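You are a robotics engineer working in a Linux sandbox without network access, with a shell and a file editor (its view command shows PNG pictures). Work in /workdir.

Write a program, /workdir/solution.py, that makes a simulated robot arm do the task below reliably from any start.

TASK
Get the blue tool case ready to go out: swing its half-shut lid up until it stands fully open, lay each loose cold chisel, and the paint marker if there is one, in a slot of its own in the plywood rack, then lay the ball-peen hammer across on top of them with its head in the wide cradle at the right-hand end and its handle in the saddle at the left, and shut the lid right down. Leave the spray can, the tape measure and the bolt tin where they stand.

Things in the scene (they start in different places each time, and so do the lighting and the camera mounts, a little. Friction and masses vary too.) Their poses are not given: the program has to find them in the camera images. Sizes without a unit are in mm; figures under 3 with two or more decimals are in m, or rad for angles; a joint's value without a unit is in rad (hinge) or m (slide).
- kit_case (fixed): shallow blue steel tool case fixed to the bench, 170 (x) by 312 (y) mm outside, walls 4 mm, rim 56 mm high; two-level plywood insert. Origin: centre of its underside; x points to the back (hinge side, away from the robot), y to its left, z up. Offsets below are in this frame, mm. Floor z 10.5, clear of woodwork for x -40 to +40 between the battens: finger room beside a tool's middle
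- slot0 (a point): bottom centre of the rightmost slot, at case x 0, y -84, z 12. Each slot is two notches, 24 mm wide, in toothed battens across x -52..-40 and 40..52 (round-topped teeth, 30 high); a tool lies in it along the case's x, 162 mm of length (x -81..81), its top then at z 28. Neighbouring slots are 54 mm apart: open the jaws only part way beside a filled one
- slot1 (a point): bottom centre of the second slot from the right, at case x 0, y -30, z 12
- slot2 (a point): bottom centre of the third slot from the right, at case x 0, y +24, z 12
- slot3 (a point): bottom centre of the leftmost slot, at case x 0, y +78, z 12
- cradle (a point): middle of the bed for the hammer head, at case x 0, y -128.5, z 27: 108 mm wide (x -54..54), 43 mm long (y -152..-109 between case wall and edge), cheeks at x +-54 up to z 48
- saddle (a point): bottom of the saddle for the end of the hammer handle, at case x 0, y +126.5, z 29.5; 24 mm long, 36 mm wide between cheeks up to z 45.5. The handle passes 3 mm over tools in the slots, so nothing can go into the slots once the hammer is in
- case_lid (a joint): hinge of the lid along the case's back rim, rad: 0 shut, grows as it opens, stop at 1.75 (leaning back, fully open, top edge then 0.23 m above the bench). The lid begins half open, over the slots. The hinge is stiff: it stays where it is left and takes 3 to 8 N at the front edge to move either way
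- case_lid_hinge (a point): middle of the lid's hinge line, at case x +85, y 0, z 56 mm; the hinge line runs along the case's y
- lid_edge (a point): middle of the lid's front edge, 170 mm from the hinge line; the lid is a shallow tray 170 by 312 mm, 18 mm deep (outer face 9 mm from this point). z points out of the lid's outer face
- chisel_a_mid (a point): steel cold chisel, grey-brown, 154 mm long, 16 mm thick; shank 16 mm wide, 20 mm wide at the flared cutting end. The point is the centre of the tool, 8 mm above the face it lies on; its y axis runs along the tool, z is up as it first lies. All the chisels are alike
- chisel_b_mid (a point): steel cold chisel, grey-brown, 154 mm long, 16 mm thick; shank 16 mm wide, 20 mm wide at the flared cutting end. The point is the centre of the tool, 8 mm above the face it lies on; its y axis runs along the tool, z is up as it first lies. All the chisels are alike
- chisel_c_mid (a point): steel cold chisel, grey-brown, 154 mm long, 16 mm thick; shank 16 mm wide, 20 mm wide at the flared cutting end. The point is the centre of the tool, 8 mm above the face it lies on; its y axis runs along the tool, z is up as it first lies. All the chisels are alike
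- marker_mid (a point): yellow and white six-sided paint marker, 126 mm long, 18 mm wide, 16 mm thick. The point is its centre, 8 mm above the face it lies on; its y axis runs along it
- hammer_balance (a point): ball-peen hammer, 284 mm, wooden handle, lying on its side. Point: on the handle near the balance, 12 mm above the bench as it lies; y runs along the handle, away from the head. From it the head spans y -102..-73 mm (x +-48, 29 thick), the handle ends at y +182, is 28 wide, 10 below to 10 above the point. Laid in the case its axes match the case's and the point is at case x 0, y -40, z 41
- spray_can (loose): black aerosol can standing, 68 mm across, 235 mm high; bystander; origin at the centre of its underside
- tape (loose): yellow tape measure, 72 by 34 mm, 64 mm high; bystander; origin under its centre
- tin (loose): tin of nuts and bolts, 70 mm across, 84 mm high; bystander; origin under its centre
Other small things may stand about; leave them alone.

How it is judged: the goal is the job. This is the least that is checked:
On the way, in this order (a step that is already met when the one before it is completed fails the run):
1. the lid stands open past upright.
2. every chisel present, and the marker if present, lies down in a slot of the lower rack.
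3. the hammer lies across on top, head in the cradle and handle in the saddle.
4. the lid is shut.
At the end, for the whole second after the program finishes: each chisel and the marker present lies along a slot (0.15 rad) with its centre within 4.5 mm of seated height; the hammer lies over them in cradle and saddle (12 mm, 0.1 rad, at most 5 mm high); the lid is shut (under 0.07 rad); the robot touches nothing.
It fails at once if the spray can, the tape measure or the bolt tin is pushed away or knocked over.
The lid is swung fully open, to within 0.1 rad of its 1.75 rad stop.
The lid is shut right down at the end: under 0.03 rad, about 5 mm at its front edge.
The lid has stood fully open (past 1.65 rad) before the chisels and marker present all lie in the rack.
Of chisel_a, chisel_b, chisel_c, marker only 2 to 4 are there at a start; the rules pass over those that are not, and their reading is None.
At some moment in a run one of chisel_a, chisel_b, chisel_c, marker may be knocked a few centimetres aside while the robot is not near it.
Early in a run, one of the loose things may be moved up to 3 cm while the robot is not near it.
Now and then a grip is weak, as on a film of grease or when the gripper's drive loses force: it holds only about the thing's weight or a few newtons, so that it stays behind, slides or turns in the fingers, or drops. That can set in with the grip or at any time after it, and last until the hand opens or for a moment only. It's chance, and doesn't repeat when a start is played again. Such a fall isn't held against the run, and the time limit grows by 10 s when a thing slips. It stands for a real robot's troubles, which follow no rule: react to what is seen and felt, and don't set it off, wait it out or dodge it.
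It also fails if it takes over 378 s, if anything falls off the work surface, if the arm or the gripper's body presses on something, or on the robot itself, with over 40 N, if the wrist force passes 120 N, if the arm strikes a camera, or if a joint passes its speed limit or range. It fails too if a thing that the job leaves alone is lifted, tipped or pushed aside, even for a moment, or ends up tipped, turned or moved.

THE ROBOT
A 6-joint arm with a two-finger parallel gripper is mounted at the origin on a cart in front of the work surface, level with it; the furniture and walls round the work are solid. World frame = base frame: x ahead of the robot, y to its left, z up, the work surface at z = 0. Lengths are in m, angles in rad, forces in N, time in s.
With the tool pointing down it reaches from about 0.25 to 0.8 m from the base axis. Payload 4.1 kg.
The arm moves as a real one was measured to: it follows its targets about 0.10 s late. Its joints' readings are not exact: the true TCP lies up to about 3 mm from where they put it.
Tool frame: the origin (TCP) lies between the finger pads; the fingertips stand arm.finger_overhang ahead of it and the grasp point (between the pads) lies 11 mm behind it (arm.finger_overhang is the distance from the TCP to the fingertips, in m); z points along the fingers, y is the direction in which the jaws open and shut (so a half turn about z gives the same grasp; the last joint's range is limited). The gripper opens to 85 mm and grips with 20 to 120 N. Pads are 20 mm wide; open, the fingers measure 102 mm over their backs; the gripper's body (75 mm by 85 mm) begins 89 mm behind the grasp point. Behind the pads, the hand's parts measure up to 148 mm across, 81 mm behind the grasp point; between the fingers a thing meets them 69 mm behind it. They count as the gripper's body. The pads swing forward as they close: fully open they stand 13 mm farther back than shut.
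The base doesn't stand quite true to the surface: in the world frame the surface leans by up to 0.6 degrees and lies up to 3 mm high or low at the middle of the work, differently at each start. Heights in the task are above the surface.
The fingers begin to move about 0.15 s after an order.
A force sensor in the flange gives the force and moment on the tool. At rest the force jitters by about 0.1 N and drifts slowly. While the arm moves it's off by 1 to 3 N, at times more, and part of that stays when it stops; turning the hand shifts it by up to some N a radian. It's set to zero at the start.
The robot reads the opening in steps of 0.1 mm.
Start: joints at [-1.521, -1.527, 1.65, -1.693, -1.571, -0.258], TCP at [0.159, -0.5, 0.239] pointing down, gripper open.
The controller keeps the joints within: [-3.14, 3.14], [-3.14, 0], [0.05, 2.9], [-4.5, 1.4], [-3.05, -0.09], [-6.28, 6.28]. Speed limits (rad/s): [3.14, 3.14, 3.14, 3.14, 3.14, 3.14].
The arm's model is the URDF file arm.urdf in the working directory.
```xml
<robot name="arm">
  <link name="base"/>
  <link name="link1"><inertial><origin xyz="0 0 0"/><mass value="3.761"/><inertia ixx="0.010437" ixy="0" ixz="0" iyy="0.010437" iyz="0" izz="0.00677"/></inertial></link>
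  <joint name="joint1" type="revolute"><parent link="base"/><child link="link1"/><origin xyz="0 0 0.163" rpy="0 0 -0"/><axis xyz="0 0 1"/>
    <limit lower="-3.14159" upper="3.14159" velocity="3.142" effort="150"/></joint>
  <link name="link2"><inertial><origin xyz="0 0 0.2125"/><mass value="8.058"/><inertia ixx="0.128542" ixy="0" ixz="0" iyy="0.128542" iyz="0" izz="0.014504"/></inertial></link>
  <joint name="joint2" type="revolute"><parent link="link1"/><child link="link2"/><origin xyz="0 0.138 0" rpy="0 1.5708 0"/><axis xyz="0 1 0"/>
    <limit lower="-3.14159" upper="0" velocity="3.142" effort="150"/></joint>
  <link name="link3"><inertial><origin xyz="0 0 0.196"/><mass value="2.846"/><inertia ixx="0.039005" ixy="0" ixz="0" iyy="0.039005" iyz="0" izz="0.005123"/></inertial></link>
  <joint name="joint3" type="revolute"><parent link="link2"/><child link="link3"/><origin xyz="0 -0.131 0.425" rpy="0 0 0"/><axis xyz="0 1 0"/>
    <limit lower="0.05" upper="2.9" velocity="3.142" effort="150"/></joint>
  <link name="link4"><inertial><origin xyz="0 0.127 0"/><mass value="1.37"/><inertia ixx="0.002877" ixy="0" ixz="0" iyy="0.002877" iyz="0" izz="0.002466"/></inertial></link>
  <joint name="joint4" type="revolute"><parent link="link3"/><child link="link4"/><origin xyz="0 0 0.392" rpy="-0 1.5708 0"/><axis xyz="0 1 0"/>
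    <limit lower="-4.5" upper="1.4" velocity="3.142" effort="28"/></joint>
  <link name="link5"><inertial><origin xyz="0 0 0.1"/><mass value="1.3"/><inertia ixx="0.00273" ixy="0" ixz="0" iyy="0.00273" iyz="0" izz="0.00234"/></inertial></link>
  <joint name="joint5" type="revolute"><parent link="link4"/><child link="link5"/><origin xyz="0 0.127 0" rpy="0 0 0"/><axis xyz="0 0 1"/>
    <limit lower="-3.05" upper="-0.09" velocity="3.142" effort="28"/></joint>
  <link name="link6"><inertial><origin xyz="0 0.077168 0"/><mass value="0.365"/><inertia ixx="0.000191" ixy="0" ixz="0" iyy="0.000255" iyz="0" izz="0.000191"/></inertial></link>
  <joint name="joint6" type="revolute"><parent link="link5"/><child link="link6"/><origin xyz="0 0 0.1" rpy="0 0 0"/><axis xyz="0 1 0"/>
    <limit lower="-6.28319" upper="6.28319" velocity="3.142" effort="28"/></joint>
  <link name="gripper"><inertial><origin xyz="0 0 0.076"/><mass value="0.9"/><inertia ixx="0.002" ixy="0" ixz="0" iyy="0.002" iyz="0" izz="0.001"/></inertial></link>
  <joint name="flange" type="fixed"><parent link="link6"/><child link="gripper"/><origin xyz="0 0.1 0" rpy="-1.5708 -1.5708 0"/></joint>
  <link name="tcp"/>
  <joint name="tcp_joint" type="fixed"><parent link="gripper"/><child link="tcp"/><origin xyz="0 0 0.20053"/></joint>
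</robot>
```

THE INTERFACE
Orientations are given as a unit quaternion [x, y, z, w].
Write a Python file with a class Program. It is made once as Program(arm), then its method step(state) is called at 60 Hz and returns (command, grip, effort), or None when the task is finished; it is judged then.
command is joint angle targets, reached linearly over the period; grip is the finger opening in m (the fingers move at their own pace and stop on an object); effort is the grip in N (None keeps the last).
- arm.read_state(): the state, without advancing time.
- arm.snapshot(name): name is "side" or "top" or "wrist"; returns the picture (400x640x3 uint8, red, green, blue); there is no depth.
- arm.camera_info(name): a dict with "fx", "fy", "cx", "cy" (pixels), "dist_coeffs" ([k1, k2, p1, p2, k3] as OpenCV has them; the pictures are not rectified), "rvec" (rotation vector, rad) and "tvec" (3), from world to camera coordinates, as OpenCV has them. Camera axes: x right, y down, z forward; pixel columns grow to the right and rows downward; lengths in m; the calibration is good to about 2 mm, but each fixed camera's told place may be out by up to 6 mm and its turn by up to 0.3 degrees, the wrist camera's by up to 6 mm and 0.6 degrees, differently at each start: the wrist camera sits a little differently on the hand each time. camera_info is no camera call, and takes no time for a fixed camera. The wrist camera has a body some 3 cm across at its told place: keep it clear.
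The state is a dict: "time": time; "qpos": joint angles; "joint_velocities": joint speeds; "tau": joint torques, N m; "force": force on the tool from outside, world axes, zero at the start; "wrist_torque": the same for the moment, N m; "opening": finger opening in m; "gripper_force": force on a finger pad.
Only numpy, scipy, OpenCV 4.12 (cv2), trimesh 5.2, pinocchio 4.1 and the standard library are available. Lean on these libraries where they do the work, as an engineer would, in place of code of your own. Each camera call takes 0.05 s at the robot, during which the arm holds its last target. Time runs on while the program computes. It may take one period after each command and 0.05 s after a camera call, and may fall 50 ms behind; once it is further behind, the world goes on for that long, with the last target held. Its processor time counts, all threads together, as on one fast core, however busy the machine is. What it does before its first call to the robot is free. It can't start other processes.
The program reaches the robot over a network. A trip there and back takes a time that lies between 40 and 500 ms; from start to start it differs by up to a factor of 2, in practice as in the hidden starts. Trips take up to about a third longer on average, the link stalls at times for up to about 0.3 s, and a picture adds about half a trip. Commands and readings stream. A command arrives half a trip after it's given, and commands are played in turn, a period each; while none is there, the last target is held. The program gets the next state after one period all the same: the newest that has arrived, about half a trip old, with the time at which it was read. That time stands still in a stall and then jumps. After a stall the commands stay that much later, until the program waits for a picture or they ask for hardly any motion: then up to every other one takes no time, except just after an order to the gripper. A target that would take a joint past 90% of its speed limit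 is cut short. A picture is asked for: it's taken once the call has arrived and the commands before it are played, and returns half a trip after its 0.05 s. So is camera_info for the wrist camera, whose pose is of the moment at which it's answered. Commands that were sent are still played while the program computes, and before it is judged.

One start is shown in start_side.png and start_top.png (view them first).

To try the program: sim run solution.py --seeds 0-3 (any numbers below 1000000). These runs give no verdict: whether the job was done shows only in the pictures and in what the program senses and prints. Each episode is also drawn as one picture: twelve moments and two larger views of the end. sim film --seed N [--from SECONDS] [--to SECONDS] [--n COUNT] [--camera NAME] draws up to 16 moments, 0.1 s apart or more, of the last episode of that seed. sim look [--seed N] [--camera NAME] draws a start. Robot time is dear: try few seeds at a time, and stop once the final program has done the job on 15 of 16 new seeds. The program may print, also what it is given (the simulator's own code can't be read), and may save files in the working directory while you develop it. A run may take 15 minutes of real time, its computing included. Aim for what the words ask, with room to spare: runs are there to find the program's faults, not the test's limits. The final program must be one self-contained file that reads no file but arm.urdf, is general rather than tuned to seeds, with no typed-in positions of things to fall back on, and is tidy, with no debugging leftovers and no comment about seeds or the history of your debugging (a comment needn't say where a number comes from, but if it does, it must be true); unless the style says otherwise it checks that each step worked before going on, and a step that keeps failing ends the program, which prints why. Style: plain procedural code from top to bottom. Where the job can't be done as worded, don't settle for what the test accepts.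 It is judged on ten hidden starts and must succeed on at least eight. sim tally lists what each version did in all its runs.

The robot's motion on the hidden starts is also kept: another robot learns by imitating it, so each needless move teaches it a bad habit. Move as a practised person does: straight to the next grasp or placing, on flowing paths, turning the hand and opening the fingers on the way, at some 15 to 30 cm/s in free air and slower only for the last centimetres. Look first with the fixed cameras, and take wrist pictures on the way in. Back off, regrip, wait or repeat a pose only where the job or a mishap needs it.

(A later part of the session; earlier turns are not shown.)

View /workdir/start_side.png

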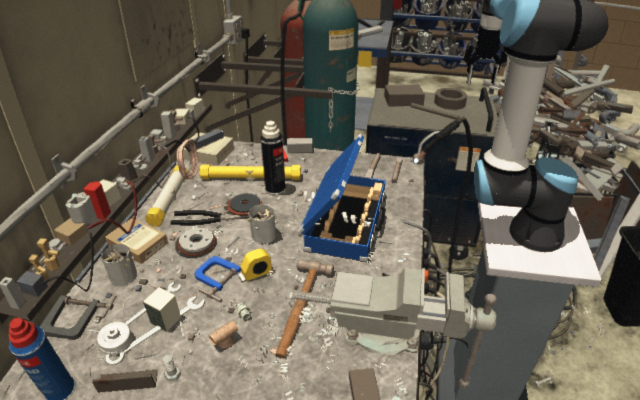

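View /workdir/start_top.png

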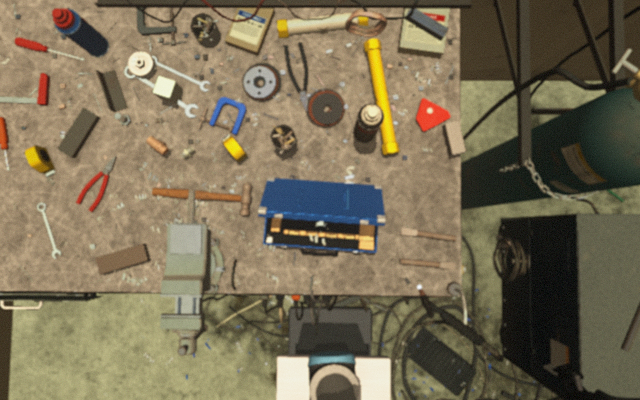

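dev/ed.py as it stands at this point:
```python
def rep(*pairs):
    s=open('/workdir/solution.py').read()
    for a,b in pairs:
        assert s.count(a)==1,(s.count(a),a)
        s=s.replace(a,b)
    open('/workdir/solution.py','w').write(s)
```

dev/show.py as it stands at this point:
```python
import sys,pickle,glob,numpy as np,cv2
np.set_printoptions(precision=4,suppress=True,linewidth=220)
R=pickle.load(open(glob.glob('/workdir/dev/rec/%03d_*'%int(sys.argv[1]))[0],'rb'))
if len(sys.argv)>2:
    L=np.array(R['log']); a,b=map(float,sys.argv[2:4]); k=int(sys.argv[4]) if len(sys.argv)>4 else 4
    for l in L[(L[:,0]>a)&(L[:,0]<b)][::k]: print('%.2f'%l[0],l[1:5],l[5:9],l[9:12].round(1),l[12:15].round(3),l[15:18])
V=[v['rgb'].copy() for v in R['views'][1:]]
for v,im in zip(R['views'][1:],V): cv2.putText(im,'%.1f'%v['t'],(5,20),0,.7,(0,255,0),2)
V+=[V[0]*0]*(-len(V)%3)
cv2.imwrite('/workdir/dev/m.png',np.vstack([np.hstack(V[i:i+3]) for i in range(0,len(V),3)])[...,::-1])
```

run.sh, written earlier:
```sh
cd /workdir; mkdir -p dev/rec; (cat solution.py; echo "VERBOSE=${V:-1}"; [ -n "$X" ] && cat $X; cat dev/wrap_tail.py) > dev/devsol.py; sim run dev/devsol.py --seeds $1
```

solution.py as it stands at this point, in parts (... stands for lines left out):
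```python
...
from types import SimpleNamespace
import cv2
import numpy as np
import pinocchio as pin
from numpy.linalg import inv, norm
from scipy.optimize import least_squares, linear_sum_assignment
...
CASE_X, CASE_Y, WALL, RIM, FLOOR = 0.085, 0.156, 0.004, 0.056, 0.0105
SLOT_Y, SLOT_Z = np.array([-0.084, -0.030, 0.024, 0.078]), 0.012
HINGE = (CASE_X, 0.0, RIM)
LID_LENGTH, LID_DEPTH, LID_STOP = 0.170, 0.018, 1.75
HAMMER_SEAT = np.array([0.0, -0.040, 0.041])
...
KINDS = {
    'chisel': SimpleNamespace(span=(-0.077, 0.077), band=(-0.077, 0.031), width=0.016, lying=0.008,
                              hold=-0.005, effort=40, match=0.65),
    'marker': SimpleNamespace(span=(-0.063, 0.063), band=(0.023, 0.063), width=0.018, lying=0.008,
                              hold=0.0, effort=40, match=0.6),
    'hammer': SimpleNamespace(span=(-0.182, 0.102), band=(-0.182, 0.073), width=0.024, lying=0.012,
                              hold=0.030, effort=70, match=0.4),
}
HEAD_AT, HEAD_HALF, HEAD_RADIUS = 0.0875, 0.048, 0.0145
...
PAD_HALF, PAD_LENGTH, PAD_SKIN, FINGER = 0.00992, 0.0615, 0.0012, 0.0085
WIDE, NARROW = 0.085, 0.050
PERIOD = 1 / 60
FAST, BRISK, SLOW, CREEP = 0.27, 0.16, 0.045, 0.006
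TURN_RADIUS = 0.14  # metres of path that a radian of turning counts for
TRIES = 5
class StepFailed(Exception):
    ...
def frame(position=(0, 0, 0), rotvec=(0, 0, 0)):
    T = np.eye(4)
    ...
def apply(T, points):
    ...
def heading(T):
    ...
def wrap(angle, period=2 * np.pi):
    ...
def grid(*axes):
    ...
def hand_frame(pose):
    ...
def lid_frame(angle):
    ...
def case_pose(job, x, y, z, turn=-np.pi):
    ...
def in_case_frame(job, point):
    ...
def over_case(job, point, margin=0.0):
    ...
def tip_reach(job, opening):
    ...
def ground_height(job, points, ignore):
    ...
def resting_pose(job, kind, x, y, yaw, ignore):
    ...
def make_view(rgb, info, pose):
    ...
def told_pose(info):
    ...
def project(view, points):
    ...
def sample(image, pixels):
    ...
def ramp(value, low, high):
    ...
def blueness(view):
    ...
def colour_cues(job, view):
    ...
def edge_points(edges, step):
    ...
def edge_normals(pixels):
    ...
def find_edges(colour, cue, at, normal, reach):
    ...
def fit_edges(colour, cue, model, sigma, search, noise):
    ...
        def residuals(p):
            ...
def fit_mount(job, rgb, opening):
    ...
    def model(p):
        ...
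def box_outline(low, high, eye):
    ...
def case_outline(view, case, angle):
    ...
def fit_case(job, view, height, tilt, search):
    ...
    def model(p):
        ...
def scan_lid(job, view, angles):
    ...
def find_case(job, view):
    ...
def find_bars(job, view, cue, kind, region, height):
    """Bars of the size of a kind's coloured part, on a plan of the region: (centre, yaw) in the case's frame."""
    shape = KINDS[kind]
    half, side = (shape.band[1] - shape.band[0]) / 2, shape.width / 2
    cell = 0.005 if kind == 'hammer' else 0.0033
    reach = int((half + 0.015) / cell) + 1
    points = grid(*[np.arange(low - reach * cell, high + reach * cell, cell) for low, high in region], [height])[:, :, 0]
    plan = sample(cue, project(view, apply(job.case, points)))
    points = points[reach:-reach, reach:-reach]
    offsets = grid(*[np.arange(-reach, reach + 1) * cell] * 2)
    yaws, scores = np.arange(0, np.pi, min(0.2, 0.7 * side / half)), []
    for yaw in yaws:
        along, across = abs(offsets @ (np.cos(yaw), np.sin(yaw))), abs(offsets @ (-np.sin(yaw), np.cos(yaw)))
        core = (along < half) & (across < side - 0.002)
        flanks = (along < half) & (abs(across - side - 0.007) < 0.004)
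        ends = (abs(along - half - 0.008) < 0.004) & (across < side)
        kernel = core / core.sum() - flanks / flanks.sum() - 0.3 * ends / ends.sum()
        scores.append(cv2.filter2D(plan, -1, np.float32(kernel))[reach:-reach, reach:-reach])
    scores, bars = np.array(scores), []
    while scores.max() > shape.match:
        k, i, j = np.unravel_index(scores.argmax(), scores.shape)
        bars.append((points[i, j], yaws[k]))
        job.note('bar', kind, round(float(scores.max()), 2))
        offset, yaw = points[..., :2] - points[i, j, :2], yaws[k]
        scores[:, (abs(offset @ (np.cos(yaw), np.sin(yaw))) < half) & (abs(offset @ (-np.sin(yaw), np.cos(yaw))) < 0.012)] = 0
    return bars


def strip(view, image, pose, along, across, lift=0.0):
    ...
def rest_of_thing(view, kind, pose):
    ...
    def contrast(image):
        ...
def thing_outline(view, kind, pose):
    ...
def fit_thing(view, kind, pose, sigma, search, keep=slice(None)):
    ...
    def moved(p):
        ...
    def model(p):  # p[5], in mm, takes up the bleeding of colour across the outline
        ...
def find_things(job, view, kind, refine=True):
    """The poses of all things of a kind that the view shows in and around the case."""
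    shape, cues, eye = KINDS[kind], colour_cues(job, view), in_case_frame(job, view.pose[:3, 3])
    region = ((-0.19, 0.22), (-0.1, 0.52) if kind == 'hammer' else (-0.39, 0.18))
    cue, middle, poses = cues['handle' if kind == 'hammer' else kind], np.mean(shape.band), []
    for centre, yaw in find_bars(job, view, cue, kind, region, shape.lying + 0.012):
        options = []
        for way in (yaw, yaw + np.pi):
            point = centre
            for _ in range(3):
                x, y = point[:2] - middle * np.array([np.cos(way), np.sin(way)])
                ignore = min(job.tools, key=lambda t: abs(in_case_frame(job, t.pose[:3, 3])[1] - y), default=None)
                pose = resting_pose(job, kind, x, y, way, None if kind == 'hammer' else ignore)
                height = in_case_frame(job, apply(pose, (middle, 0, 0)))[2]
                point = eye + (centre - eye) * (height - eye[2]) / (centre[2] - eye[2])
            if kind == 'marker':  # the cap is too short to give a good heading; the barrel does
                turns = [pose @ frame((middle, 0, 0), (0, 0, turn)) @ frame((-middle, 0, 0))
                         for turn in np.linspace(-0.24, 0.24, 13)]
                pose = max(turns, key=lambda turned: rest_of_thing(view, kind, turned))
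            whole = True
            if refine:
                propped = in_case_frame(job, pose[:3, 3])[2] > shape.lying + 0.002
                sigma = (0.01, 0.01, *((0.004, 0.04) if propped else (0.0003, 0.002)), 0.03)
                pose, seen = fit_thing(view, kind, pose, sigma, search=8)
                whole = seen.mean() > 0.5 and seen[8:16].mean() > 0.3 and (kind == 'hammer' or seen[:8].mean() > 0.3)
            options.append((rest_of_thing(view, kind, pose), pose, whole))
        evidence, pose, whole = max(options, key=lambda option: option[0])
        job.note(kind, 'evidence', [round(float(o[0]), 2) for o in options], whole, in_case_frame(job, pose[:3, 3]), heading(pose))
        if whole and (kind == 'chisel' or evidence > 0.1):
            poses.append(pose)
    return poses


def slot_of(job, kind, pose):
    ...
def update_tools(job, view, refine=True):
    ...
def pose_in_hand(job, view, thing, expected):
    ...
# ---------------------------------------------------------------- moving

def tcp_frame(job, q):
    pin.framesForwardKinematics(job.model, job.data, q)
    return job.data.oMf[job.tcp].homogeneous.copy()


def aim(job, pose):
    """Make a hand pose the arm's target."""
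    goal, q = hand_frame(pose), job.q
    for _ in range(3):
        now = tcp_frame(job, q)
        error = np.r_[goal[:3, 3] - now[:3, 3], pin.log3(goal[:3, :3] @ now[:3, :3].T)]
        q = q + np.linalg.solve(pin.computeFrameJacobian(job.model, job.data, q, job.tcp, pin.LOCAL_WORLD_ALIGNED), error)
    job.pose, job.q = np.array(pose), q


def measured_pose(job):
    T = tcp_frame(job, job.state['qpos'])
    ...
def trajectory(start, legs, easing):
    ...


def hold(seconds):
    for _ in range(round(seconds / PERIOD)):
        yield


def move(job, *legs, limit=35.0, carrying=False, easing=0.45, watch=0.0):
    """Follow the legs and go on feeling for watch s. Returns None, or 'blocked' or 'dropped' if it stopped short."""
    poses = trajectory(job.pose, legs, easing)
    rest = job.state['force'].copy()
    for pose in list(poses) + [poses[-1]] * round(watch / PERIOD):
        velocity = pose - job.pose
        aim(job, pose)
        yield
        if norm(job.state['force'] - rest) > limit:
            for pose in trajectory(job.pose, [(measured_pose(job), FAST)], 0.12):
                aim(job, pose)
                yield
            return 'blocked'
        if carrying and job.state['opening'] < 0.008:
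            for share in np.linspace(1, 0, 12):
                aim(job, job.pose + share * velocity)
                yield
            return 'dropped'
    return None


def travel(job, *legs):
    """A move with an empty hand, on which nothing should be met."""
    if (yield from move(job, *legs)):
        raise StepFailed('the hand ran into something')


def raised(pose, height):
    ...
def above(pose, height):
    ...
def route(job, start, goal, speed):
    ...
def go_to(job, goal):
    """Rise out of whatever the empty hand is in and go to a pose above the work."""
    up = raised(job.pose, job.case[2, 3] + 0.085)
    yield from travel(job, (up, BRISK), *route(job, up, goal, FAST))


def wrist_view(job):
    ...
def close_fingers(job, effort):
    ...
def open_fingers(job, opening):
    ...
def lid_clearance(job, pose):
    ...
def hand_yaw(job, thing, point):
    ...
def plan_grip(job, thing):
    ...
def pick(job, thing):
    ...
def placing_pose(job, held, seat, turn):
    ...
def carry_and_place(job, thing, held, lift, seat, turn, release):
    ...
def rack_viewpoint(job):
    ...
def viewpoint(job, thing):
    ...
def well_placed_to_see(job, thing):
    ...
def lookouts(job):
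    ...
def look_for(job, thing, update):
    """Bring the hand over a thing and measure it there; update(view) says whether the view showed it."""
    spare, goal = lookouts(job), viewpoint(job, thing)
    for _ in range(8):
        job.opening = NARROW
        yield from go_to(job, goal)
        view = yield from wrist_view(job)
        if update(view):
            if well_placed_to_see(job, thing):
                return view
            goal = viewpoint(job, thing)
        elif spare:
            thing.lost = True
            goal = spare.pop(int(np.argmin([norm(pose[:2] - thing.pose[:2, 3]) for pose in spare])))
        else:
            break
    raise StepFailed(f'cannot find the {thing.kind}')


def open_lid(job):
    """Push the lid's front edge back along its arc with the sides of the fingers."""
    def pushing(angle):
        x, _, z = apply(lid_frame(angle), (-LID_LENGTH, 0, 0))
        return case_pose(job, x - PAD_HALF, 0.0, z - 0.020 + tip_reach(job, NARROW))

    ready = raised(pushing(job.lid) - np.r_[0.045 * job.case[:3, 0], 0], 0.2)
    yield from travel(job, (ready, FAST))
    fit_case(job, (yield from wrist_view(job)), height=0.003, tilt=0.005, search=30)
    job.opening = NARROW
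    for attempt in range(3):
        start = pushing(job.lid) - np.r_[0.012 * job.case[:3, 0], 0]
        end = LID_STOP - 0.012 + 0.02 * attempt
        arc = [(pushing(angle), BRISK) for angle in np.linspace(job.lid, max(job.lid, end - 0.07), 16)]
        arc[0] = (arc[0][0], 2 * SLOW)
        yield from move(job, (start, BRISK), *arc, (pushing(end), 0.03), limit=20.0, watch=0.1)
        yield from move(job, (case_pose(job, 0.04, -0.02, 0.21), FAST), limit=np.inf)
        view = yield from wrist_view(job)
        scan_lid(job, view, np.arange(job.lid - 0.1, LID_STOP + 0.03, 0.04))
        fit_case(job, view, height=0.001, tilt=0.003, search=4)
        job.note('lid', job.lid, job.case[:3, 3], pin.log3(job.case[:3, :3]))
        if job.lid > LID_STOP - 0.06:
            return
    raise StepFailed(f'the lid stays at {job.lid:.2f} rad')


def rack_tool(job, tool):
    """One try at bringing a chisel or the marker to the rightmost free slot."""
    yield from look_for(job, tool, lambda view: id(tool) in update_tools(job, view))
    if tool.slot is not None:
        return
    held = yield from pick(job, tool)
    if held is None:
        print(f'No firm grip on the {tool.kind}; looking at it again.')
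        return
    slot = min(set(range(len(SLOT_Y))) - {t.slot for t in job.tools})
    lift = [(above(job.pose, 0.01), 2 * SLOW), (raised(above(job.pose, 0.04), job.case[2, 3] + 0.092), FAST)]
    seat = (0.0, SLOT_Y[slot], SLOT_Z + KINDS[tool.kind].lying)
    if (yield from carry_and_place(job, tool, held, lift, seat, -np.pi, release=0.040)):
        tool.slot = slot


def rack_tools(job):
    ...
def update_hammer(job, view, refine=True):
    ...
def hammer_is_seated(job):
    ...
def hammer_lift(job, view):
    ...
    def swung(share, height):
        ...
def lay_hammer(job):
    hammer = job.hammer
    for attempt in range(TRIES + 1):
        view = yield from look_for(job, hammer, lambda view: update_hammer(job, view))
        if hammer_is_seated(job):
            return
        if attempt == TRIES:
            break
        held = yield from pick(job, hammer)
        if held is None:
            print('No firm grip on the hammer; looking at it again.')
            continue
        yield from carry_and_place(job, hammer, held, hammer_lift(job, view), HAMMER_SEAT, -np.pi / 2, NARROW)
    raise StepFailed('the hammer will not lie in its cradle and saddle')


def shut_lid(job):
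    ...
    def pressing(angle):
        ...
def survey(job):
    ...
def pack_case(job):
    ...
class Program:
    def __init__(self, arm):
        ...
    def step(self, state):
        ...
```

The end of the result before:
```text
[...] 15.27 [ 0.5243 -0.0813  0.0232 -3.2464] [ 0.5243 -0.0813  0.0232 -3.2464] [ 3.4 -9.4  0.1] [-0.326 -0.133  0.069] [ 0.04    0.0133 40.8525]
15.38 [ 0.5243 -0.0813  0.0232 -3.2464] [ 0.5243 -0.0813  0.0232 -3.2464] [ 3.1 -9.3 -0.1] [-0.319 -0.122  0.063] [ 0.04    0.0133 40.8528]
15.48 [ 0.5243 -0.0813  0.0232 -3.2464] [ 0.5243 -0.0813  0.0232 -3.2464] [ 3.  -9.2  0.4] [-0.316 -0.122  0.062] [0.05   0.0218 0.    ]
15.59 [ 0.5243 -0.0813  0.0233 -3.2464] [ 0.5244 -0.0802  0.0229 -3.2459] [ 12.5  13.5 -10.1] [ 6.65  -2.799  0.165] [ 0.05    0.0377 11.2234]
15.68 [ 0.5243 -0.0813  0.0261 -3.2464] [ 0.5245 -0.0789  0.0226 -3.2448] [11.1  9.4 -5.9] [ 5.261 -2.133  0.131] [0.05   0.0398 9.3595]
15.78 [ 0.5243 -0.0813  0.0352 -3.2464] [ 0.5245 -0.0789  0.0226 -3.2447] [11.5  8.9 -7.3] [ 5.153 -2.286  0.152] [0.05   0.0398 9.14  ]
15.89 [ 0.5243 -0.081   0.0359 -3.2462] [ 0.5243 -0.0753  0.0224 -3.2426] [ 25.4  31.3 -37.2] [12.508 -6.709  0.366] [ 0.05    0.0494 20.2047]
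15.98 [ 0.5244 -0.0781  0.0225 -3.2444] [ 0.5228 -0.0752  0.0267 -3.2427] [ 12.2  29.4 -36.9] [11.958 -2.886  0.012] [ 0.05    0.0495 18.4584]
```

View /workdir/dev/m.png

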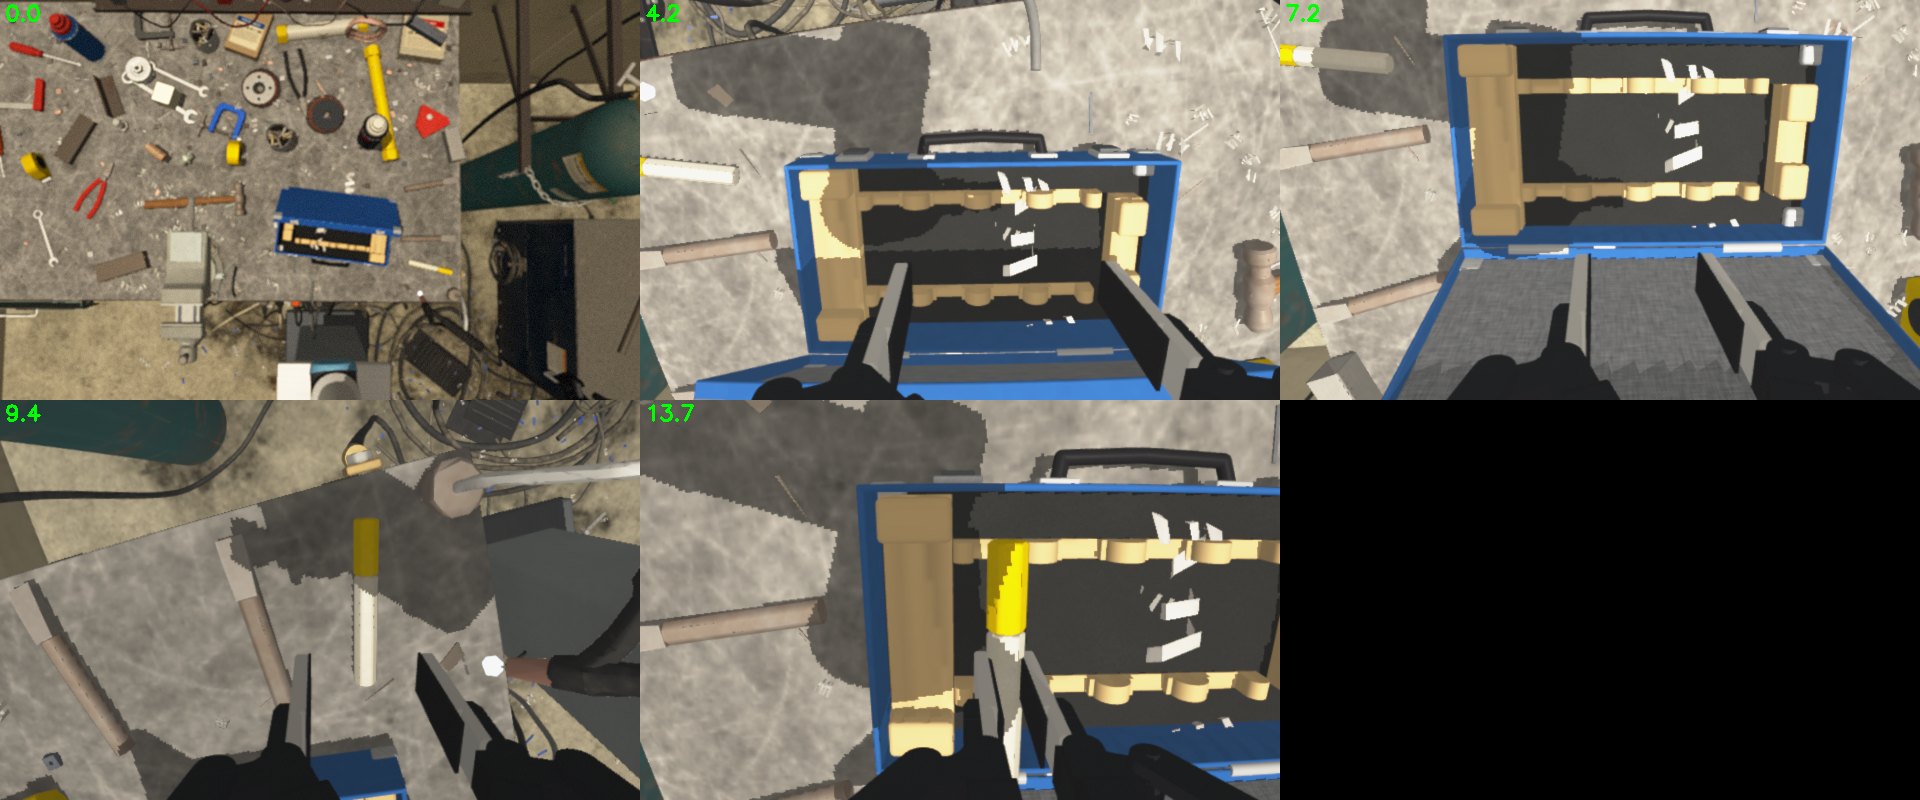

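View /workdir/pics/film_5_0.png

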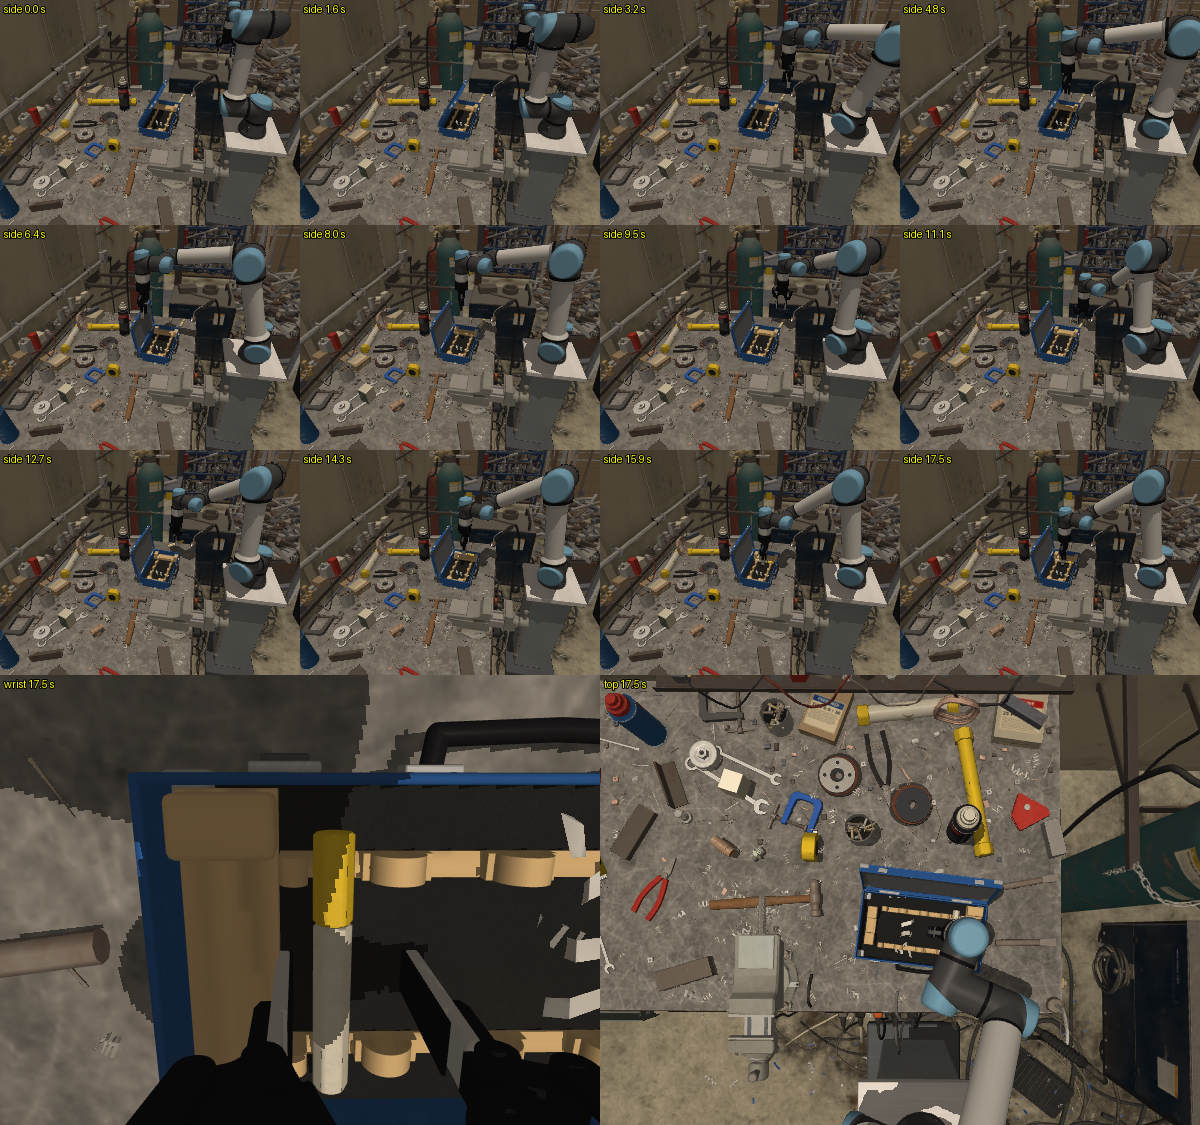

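```bash
cd /workdir/dev; python3 - <<'E'
from ed import rep
rep(("def move(job, *legs, limit=35.0, carrying=False, easing=0.45, watch=0.0):","def move(job, *legs, limit=35.0, carrying=False, spread=None, easing=0.45, watch=0.0):"),
("""or 'blocked' or 'dropped' if it stopped short.\"\"\"
""","""or 'blocked' or 'dropped' if it stopped short.

    The fingers go to the opening spread once they are above the case's rim.\"\"\"
"""),
("""        aim(job, pose)
        yield
        if norm(""","""        aim(job, pose)
        if spread is not None and pose[2] > job.case[2, 3] + RIM + 0.015:
            job.opening = spread
        yield
        if norm("""),
("def travel(job, *legs):","def travel(job, *legs, spread=None):"),
("if (yield from move(job, *legs)):","if (yield from move(job, *legs, spread=spread)):"),
("*route(job, up, goal, FAST))","*route(job, up, goal, FAST), spread=NARROW)"),
("""        job.opening = NARROW
        yield from go_to(job, goal)""","""        yield from go_to(job, goal)"""),
("slot = min(set(range(len(SLOT_Y))) - {t.slot for t in job.tools})","slot = next(s for s in (1, 2, 3, 0) if all(t.slot != s for t in job.tools))  # least finger room in slot 0"),
("to the rightmost free slot","to a free slot"),
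("release=0.040","release=0.027"),
("HAMMER_SEAT, -np.pi / 2, NARROW)","HAMMER_SEAT, -np.pi / 2, 0.040)"),
("        job.note('bar', kind, round(float(scores.max()), 2))\n",""),
("bars.append((points[i, j], yaws[k]))","bars.append((points[i, j], yaws[k]))\n        job.bar = round(float(scores.max()), 2); job.bars = getattr(job,'bars',[])+[job.bar]"),
("job.note(kind, 'evidence', ","job.note(kind, job.bars.pop(0), "))
E
bash run.sh 0; python3 show.py 2
```

View /workdir/dev/m.png

```text
seed 0: ran (57.48 s, 1.64 s of it while the program computed)
  peaks (forces smoothed over 0.04 s; joint_speed as a share of its limit): {'wrist_N': 15.42, 'joint_speed': 0.53}
  printed:
    0.0 chisel 0.97 [0.04, 0.34] True [ 0.1579 -0.2627  0.008 ] -1.3885095224186206
    0.0 chisel 0.94 [-0.33, 0.27] True [ 0.0034 -0.2736  0.008 ] -1.5959169298247815
    0.0 marker 0.86 [-0.1, 0.4] True [-0.0762 -0.2846  0.008 ] -1.815176189080954
    0.0 hammer 0.7 [0.0, 0.88] True [0.0415 0.3649 0.012 ] -1.4763526596732153
    7.2 lid 1.7459575249043058 [ 0.5341  0.0024 -0.0002] [ 0.003  -0.005  -0.1066]
    9.3 chisel 0.96 [0.12, 0.29] True [ 0.1557 -0.2628  0.0082] -1.3759878184690262
    9.3 chisel 0.78 [0.07, 0.18] False [ 0.0041 -0.2926  0.008 ] -1.5448873881960288
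    9.3 marker 0.96 [-0.13, 0.4] True [-0.079  -0.2833  0.008 ] -1.801055917864824
    10.8 pick marker [ 0.4254 -0.2709  0.0098 -1.8011] 0.05 None
    13.8 in hand marker [ 0. -0.] 0.9994357228279113 1.0 [-0.0007 -0.0001  0.0001] [-0.     -0.0053 -0.0033]
    15.2 place marker [ 0.53   -0.0276  0.0234 -3.2449] None
    18.0 chisel 0.96 [0.05, 0.4] True [ 0.1558 -0.2631  0.0081] -1.3792918881482248
    18.0 chisel 0.91 [-0.4, 0.37] True [ 0.0011 -0.2722  0.0081] -1.538742188646516
    19.4 pick chisel [ 0.506  -0.2634  0.0105 -1.5387] 0.05 None
    22.7 in hand chisel [ 0. -0.] 0.9997925758361815 1.0 [-0.0004 -0.0001  0.0001] [ 0.     -0.0052 -0.0046]
    24.1 place chisel [ 0.5411  0.0256  0.0237 -3.2435] None
    27.9 chisel 0.93 [-0.05, 0.35] True [ 0.1563 -0.2642  0.0082] -1.3791772672171483
    29.2 pick chisel [ 0.6604 -0.2721  0.0113 -1.3792] 0.05 None
    30.9 place chisel [ 0.6088 -0.2616  0.0938 -1.4841] dropped
    The chisel was dropped on the way; looking for it again.
    32.6 chisel 0.93 [-0.05, 0.34] True [ 0.1564 -0.264   0.0082] -1.3818919244076802
    34.0 pick chisel [ 0.6605 -0.2719  0.0113 -1.3819] 0.05 None
    35.4 place chisel [ 0.6457 -0.2689  0.097  -1.412 ] dropped
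    The chisel was dropped on the way; looking for it again.
    36.8 chisel 0.93 [-0.05, 0.35] True [ 0.1562 -0.2639  0.0082] -1.3844988564349097
    38.1 pick chisel [ 0.6603 -0.2717  0.0113 -1.3845] 0.05 None
    41.9 in hand chisel [ 0. -0.] 0.9999999999999999 1.0 [-0.0001 -0.0003  0.0001] [ 0.     -0.0017  0.0005]
    43.3 place chisel [ 0.5471  0.079   0.0238 -3.2487] None
    45.4 chisel 0.93 [-0.21, 0.45] True [0.001  0.0231 0.0212] 3.038884643494683
    45.4 chisel 0.91 [-0.14, 0.45] True [0.0012 0.0767 0.0212] 3.0369271055920715
    45.4 marker 0.99 [0.4, -0.5] True [ 0.0009 -0.0314  0.0281] 3.0192335361700375
    48.0 hammer 0.45 [0.0, 0.0] False [0.0165 0.472  0.012 ] 1.6680622715773172
    49.6 hammer 0.42 [0.0, 0.94] True [0.0367 0.3647 0.0119] -1.4870017636344481
    51.3 hammer 0.44 [0.0, 0.0] False [0.0166 0.4733 0.012 ] 1.6679063153743443
    Giving up: cannot find the hammer.
    dev/rec/002_2373.pkl
seed 0 drawn, picture: /workdir/pics/film_6_0.png
1 run
```

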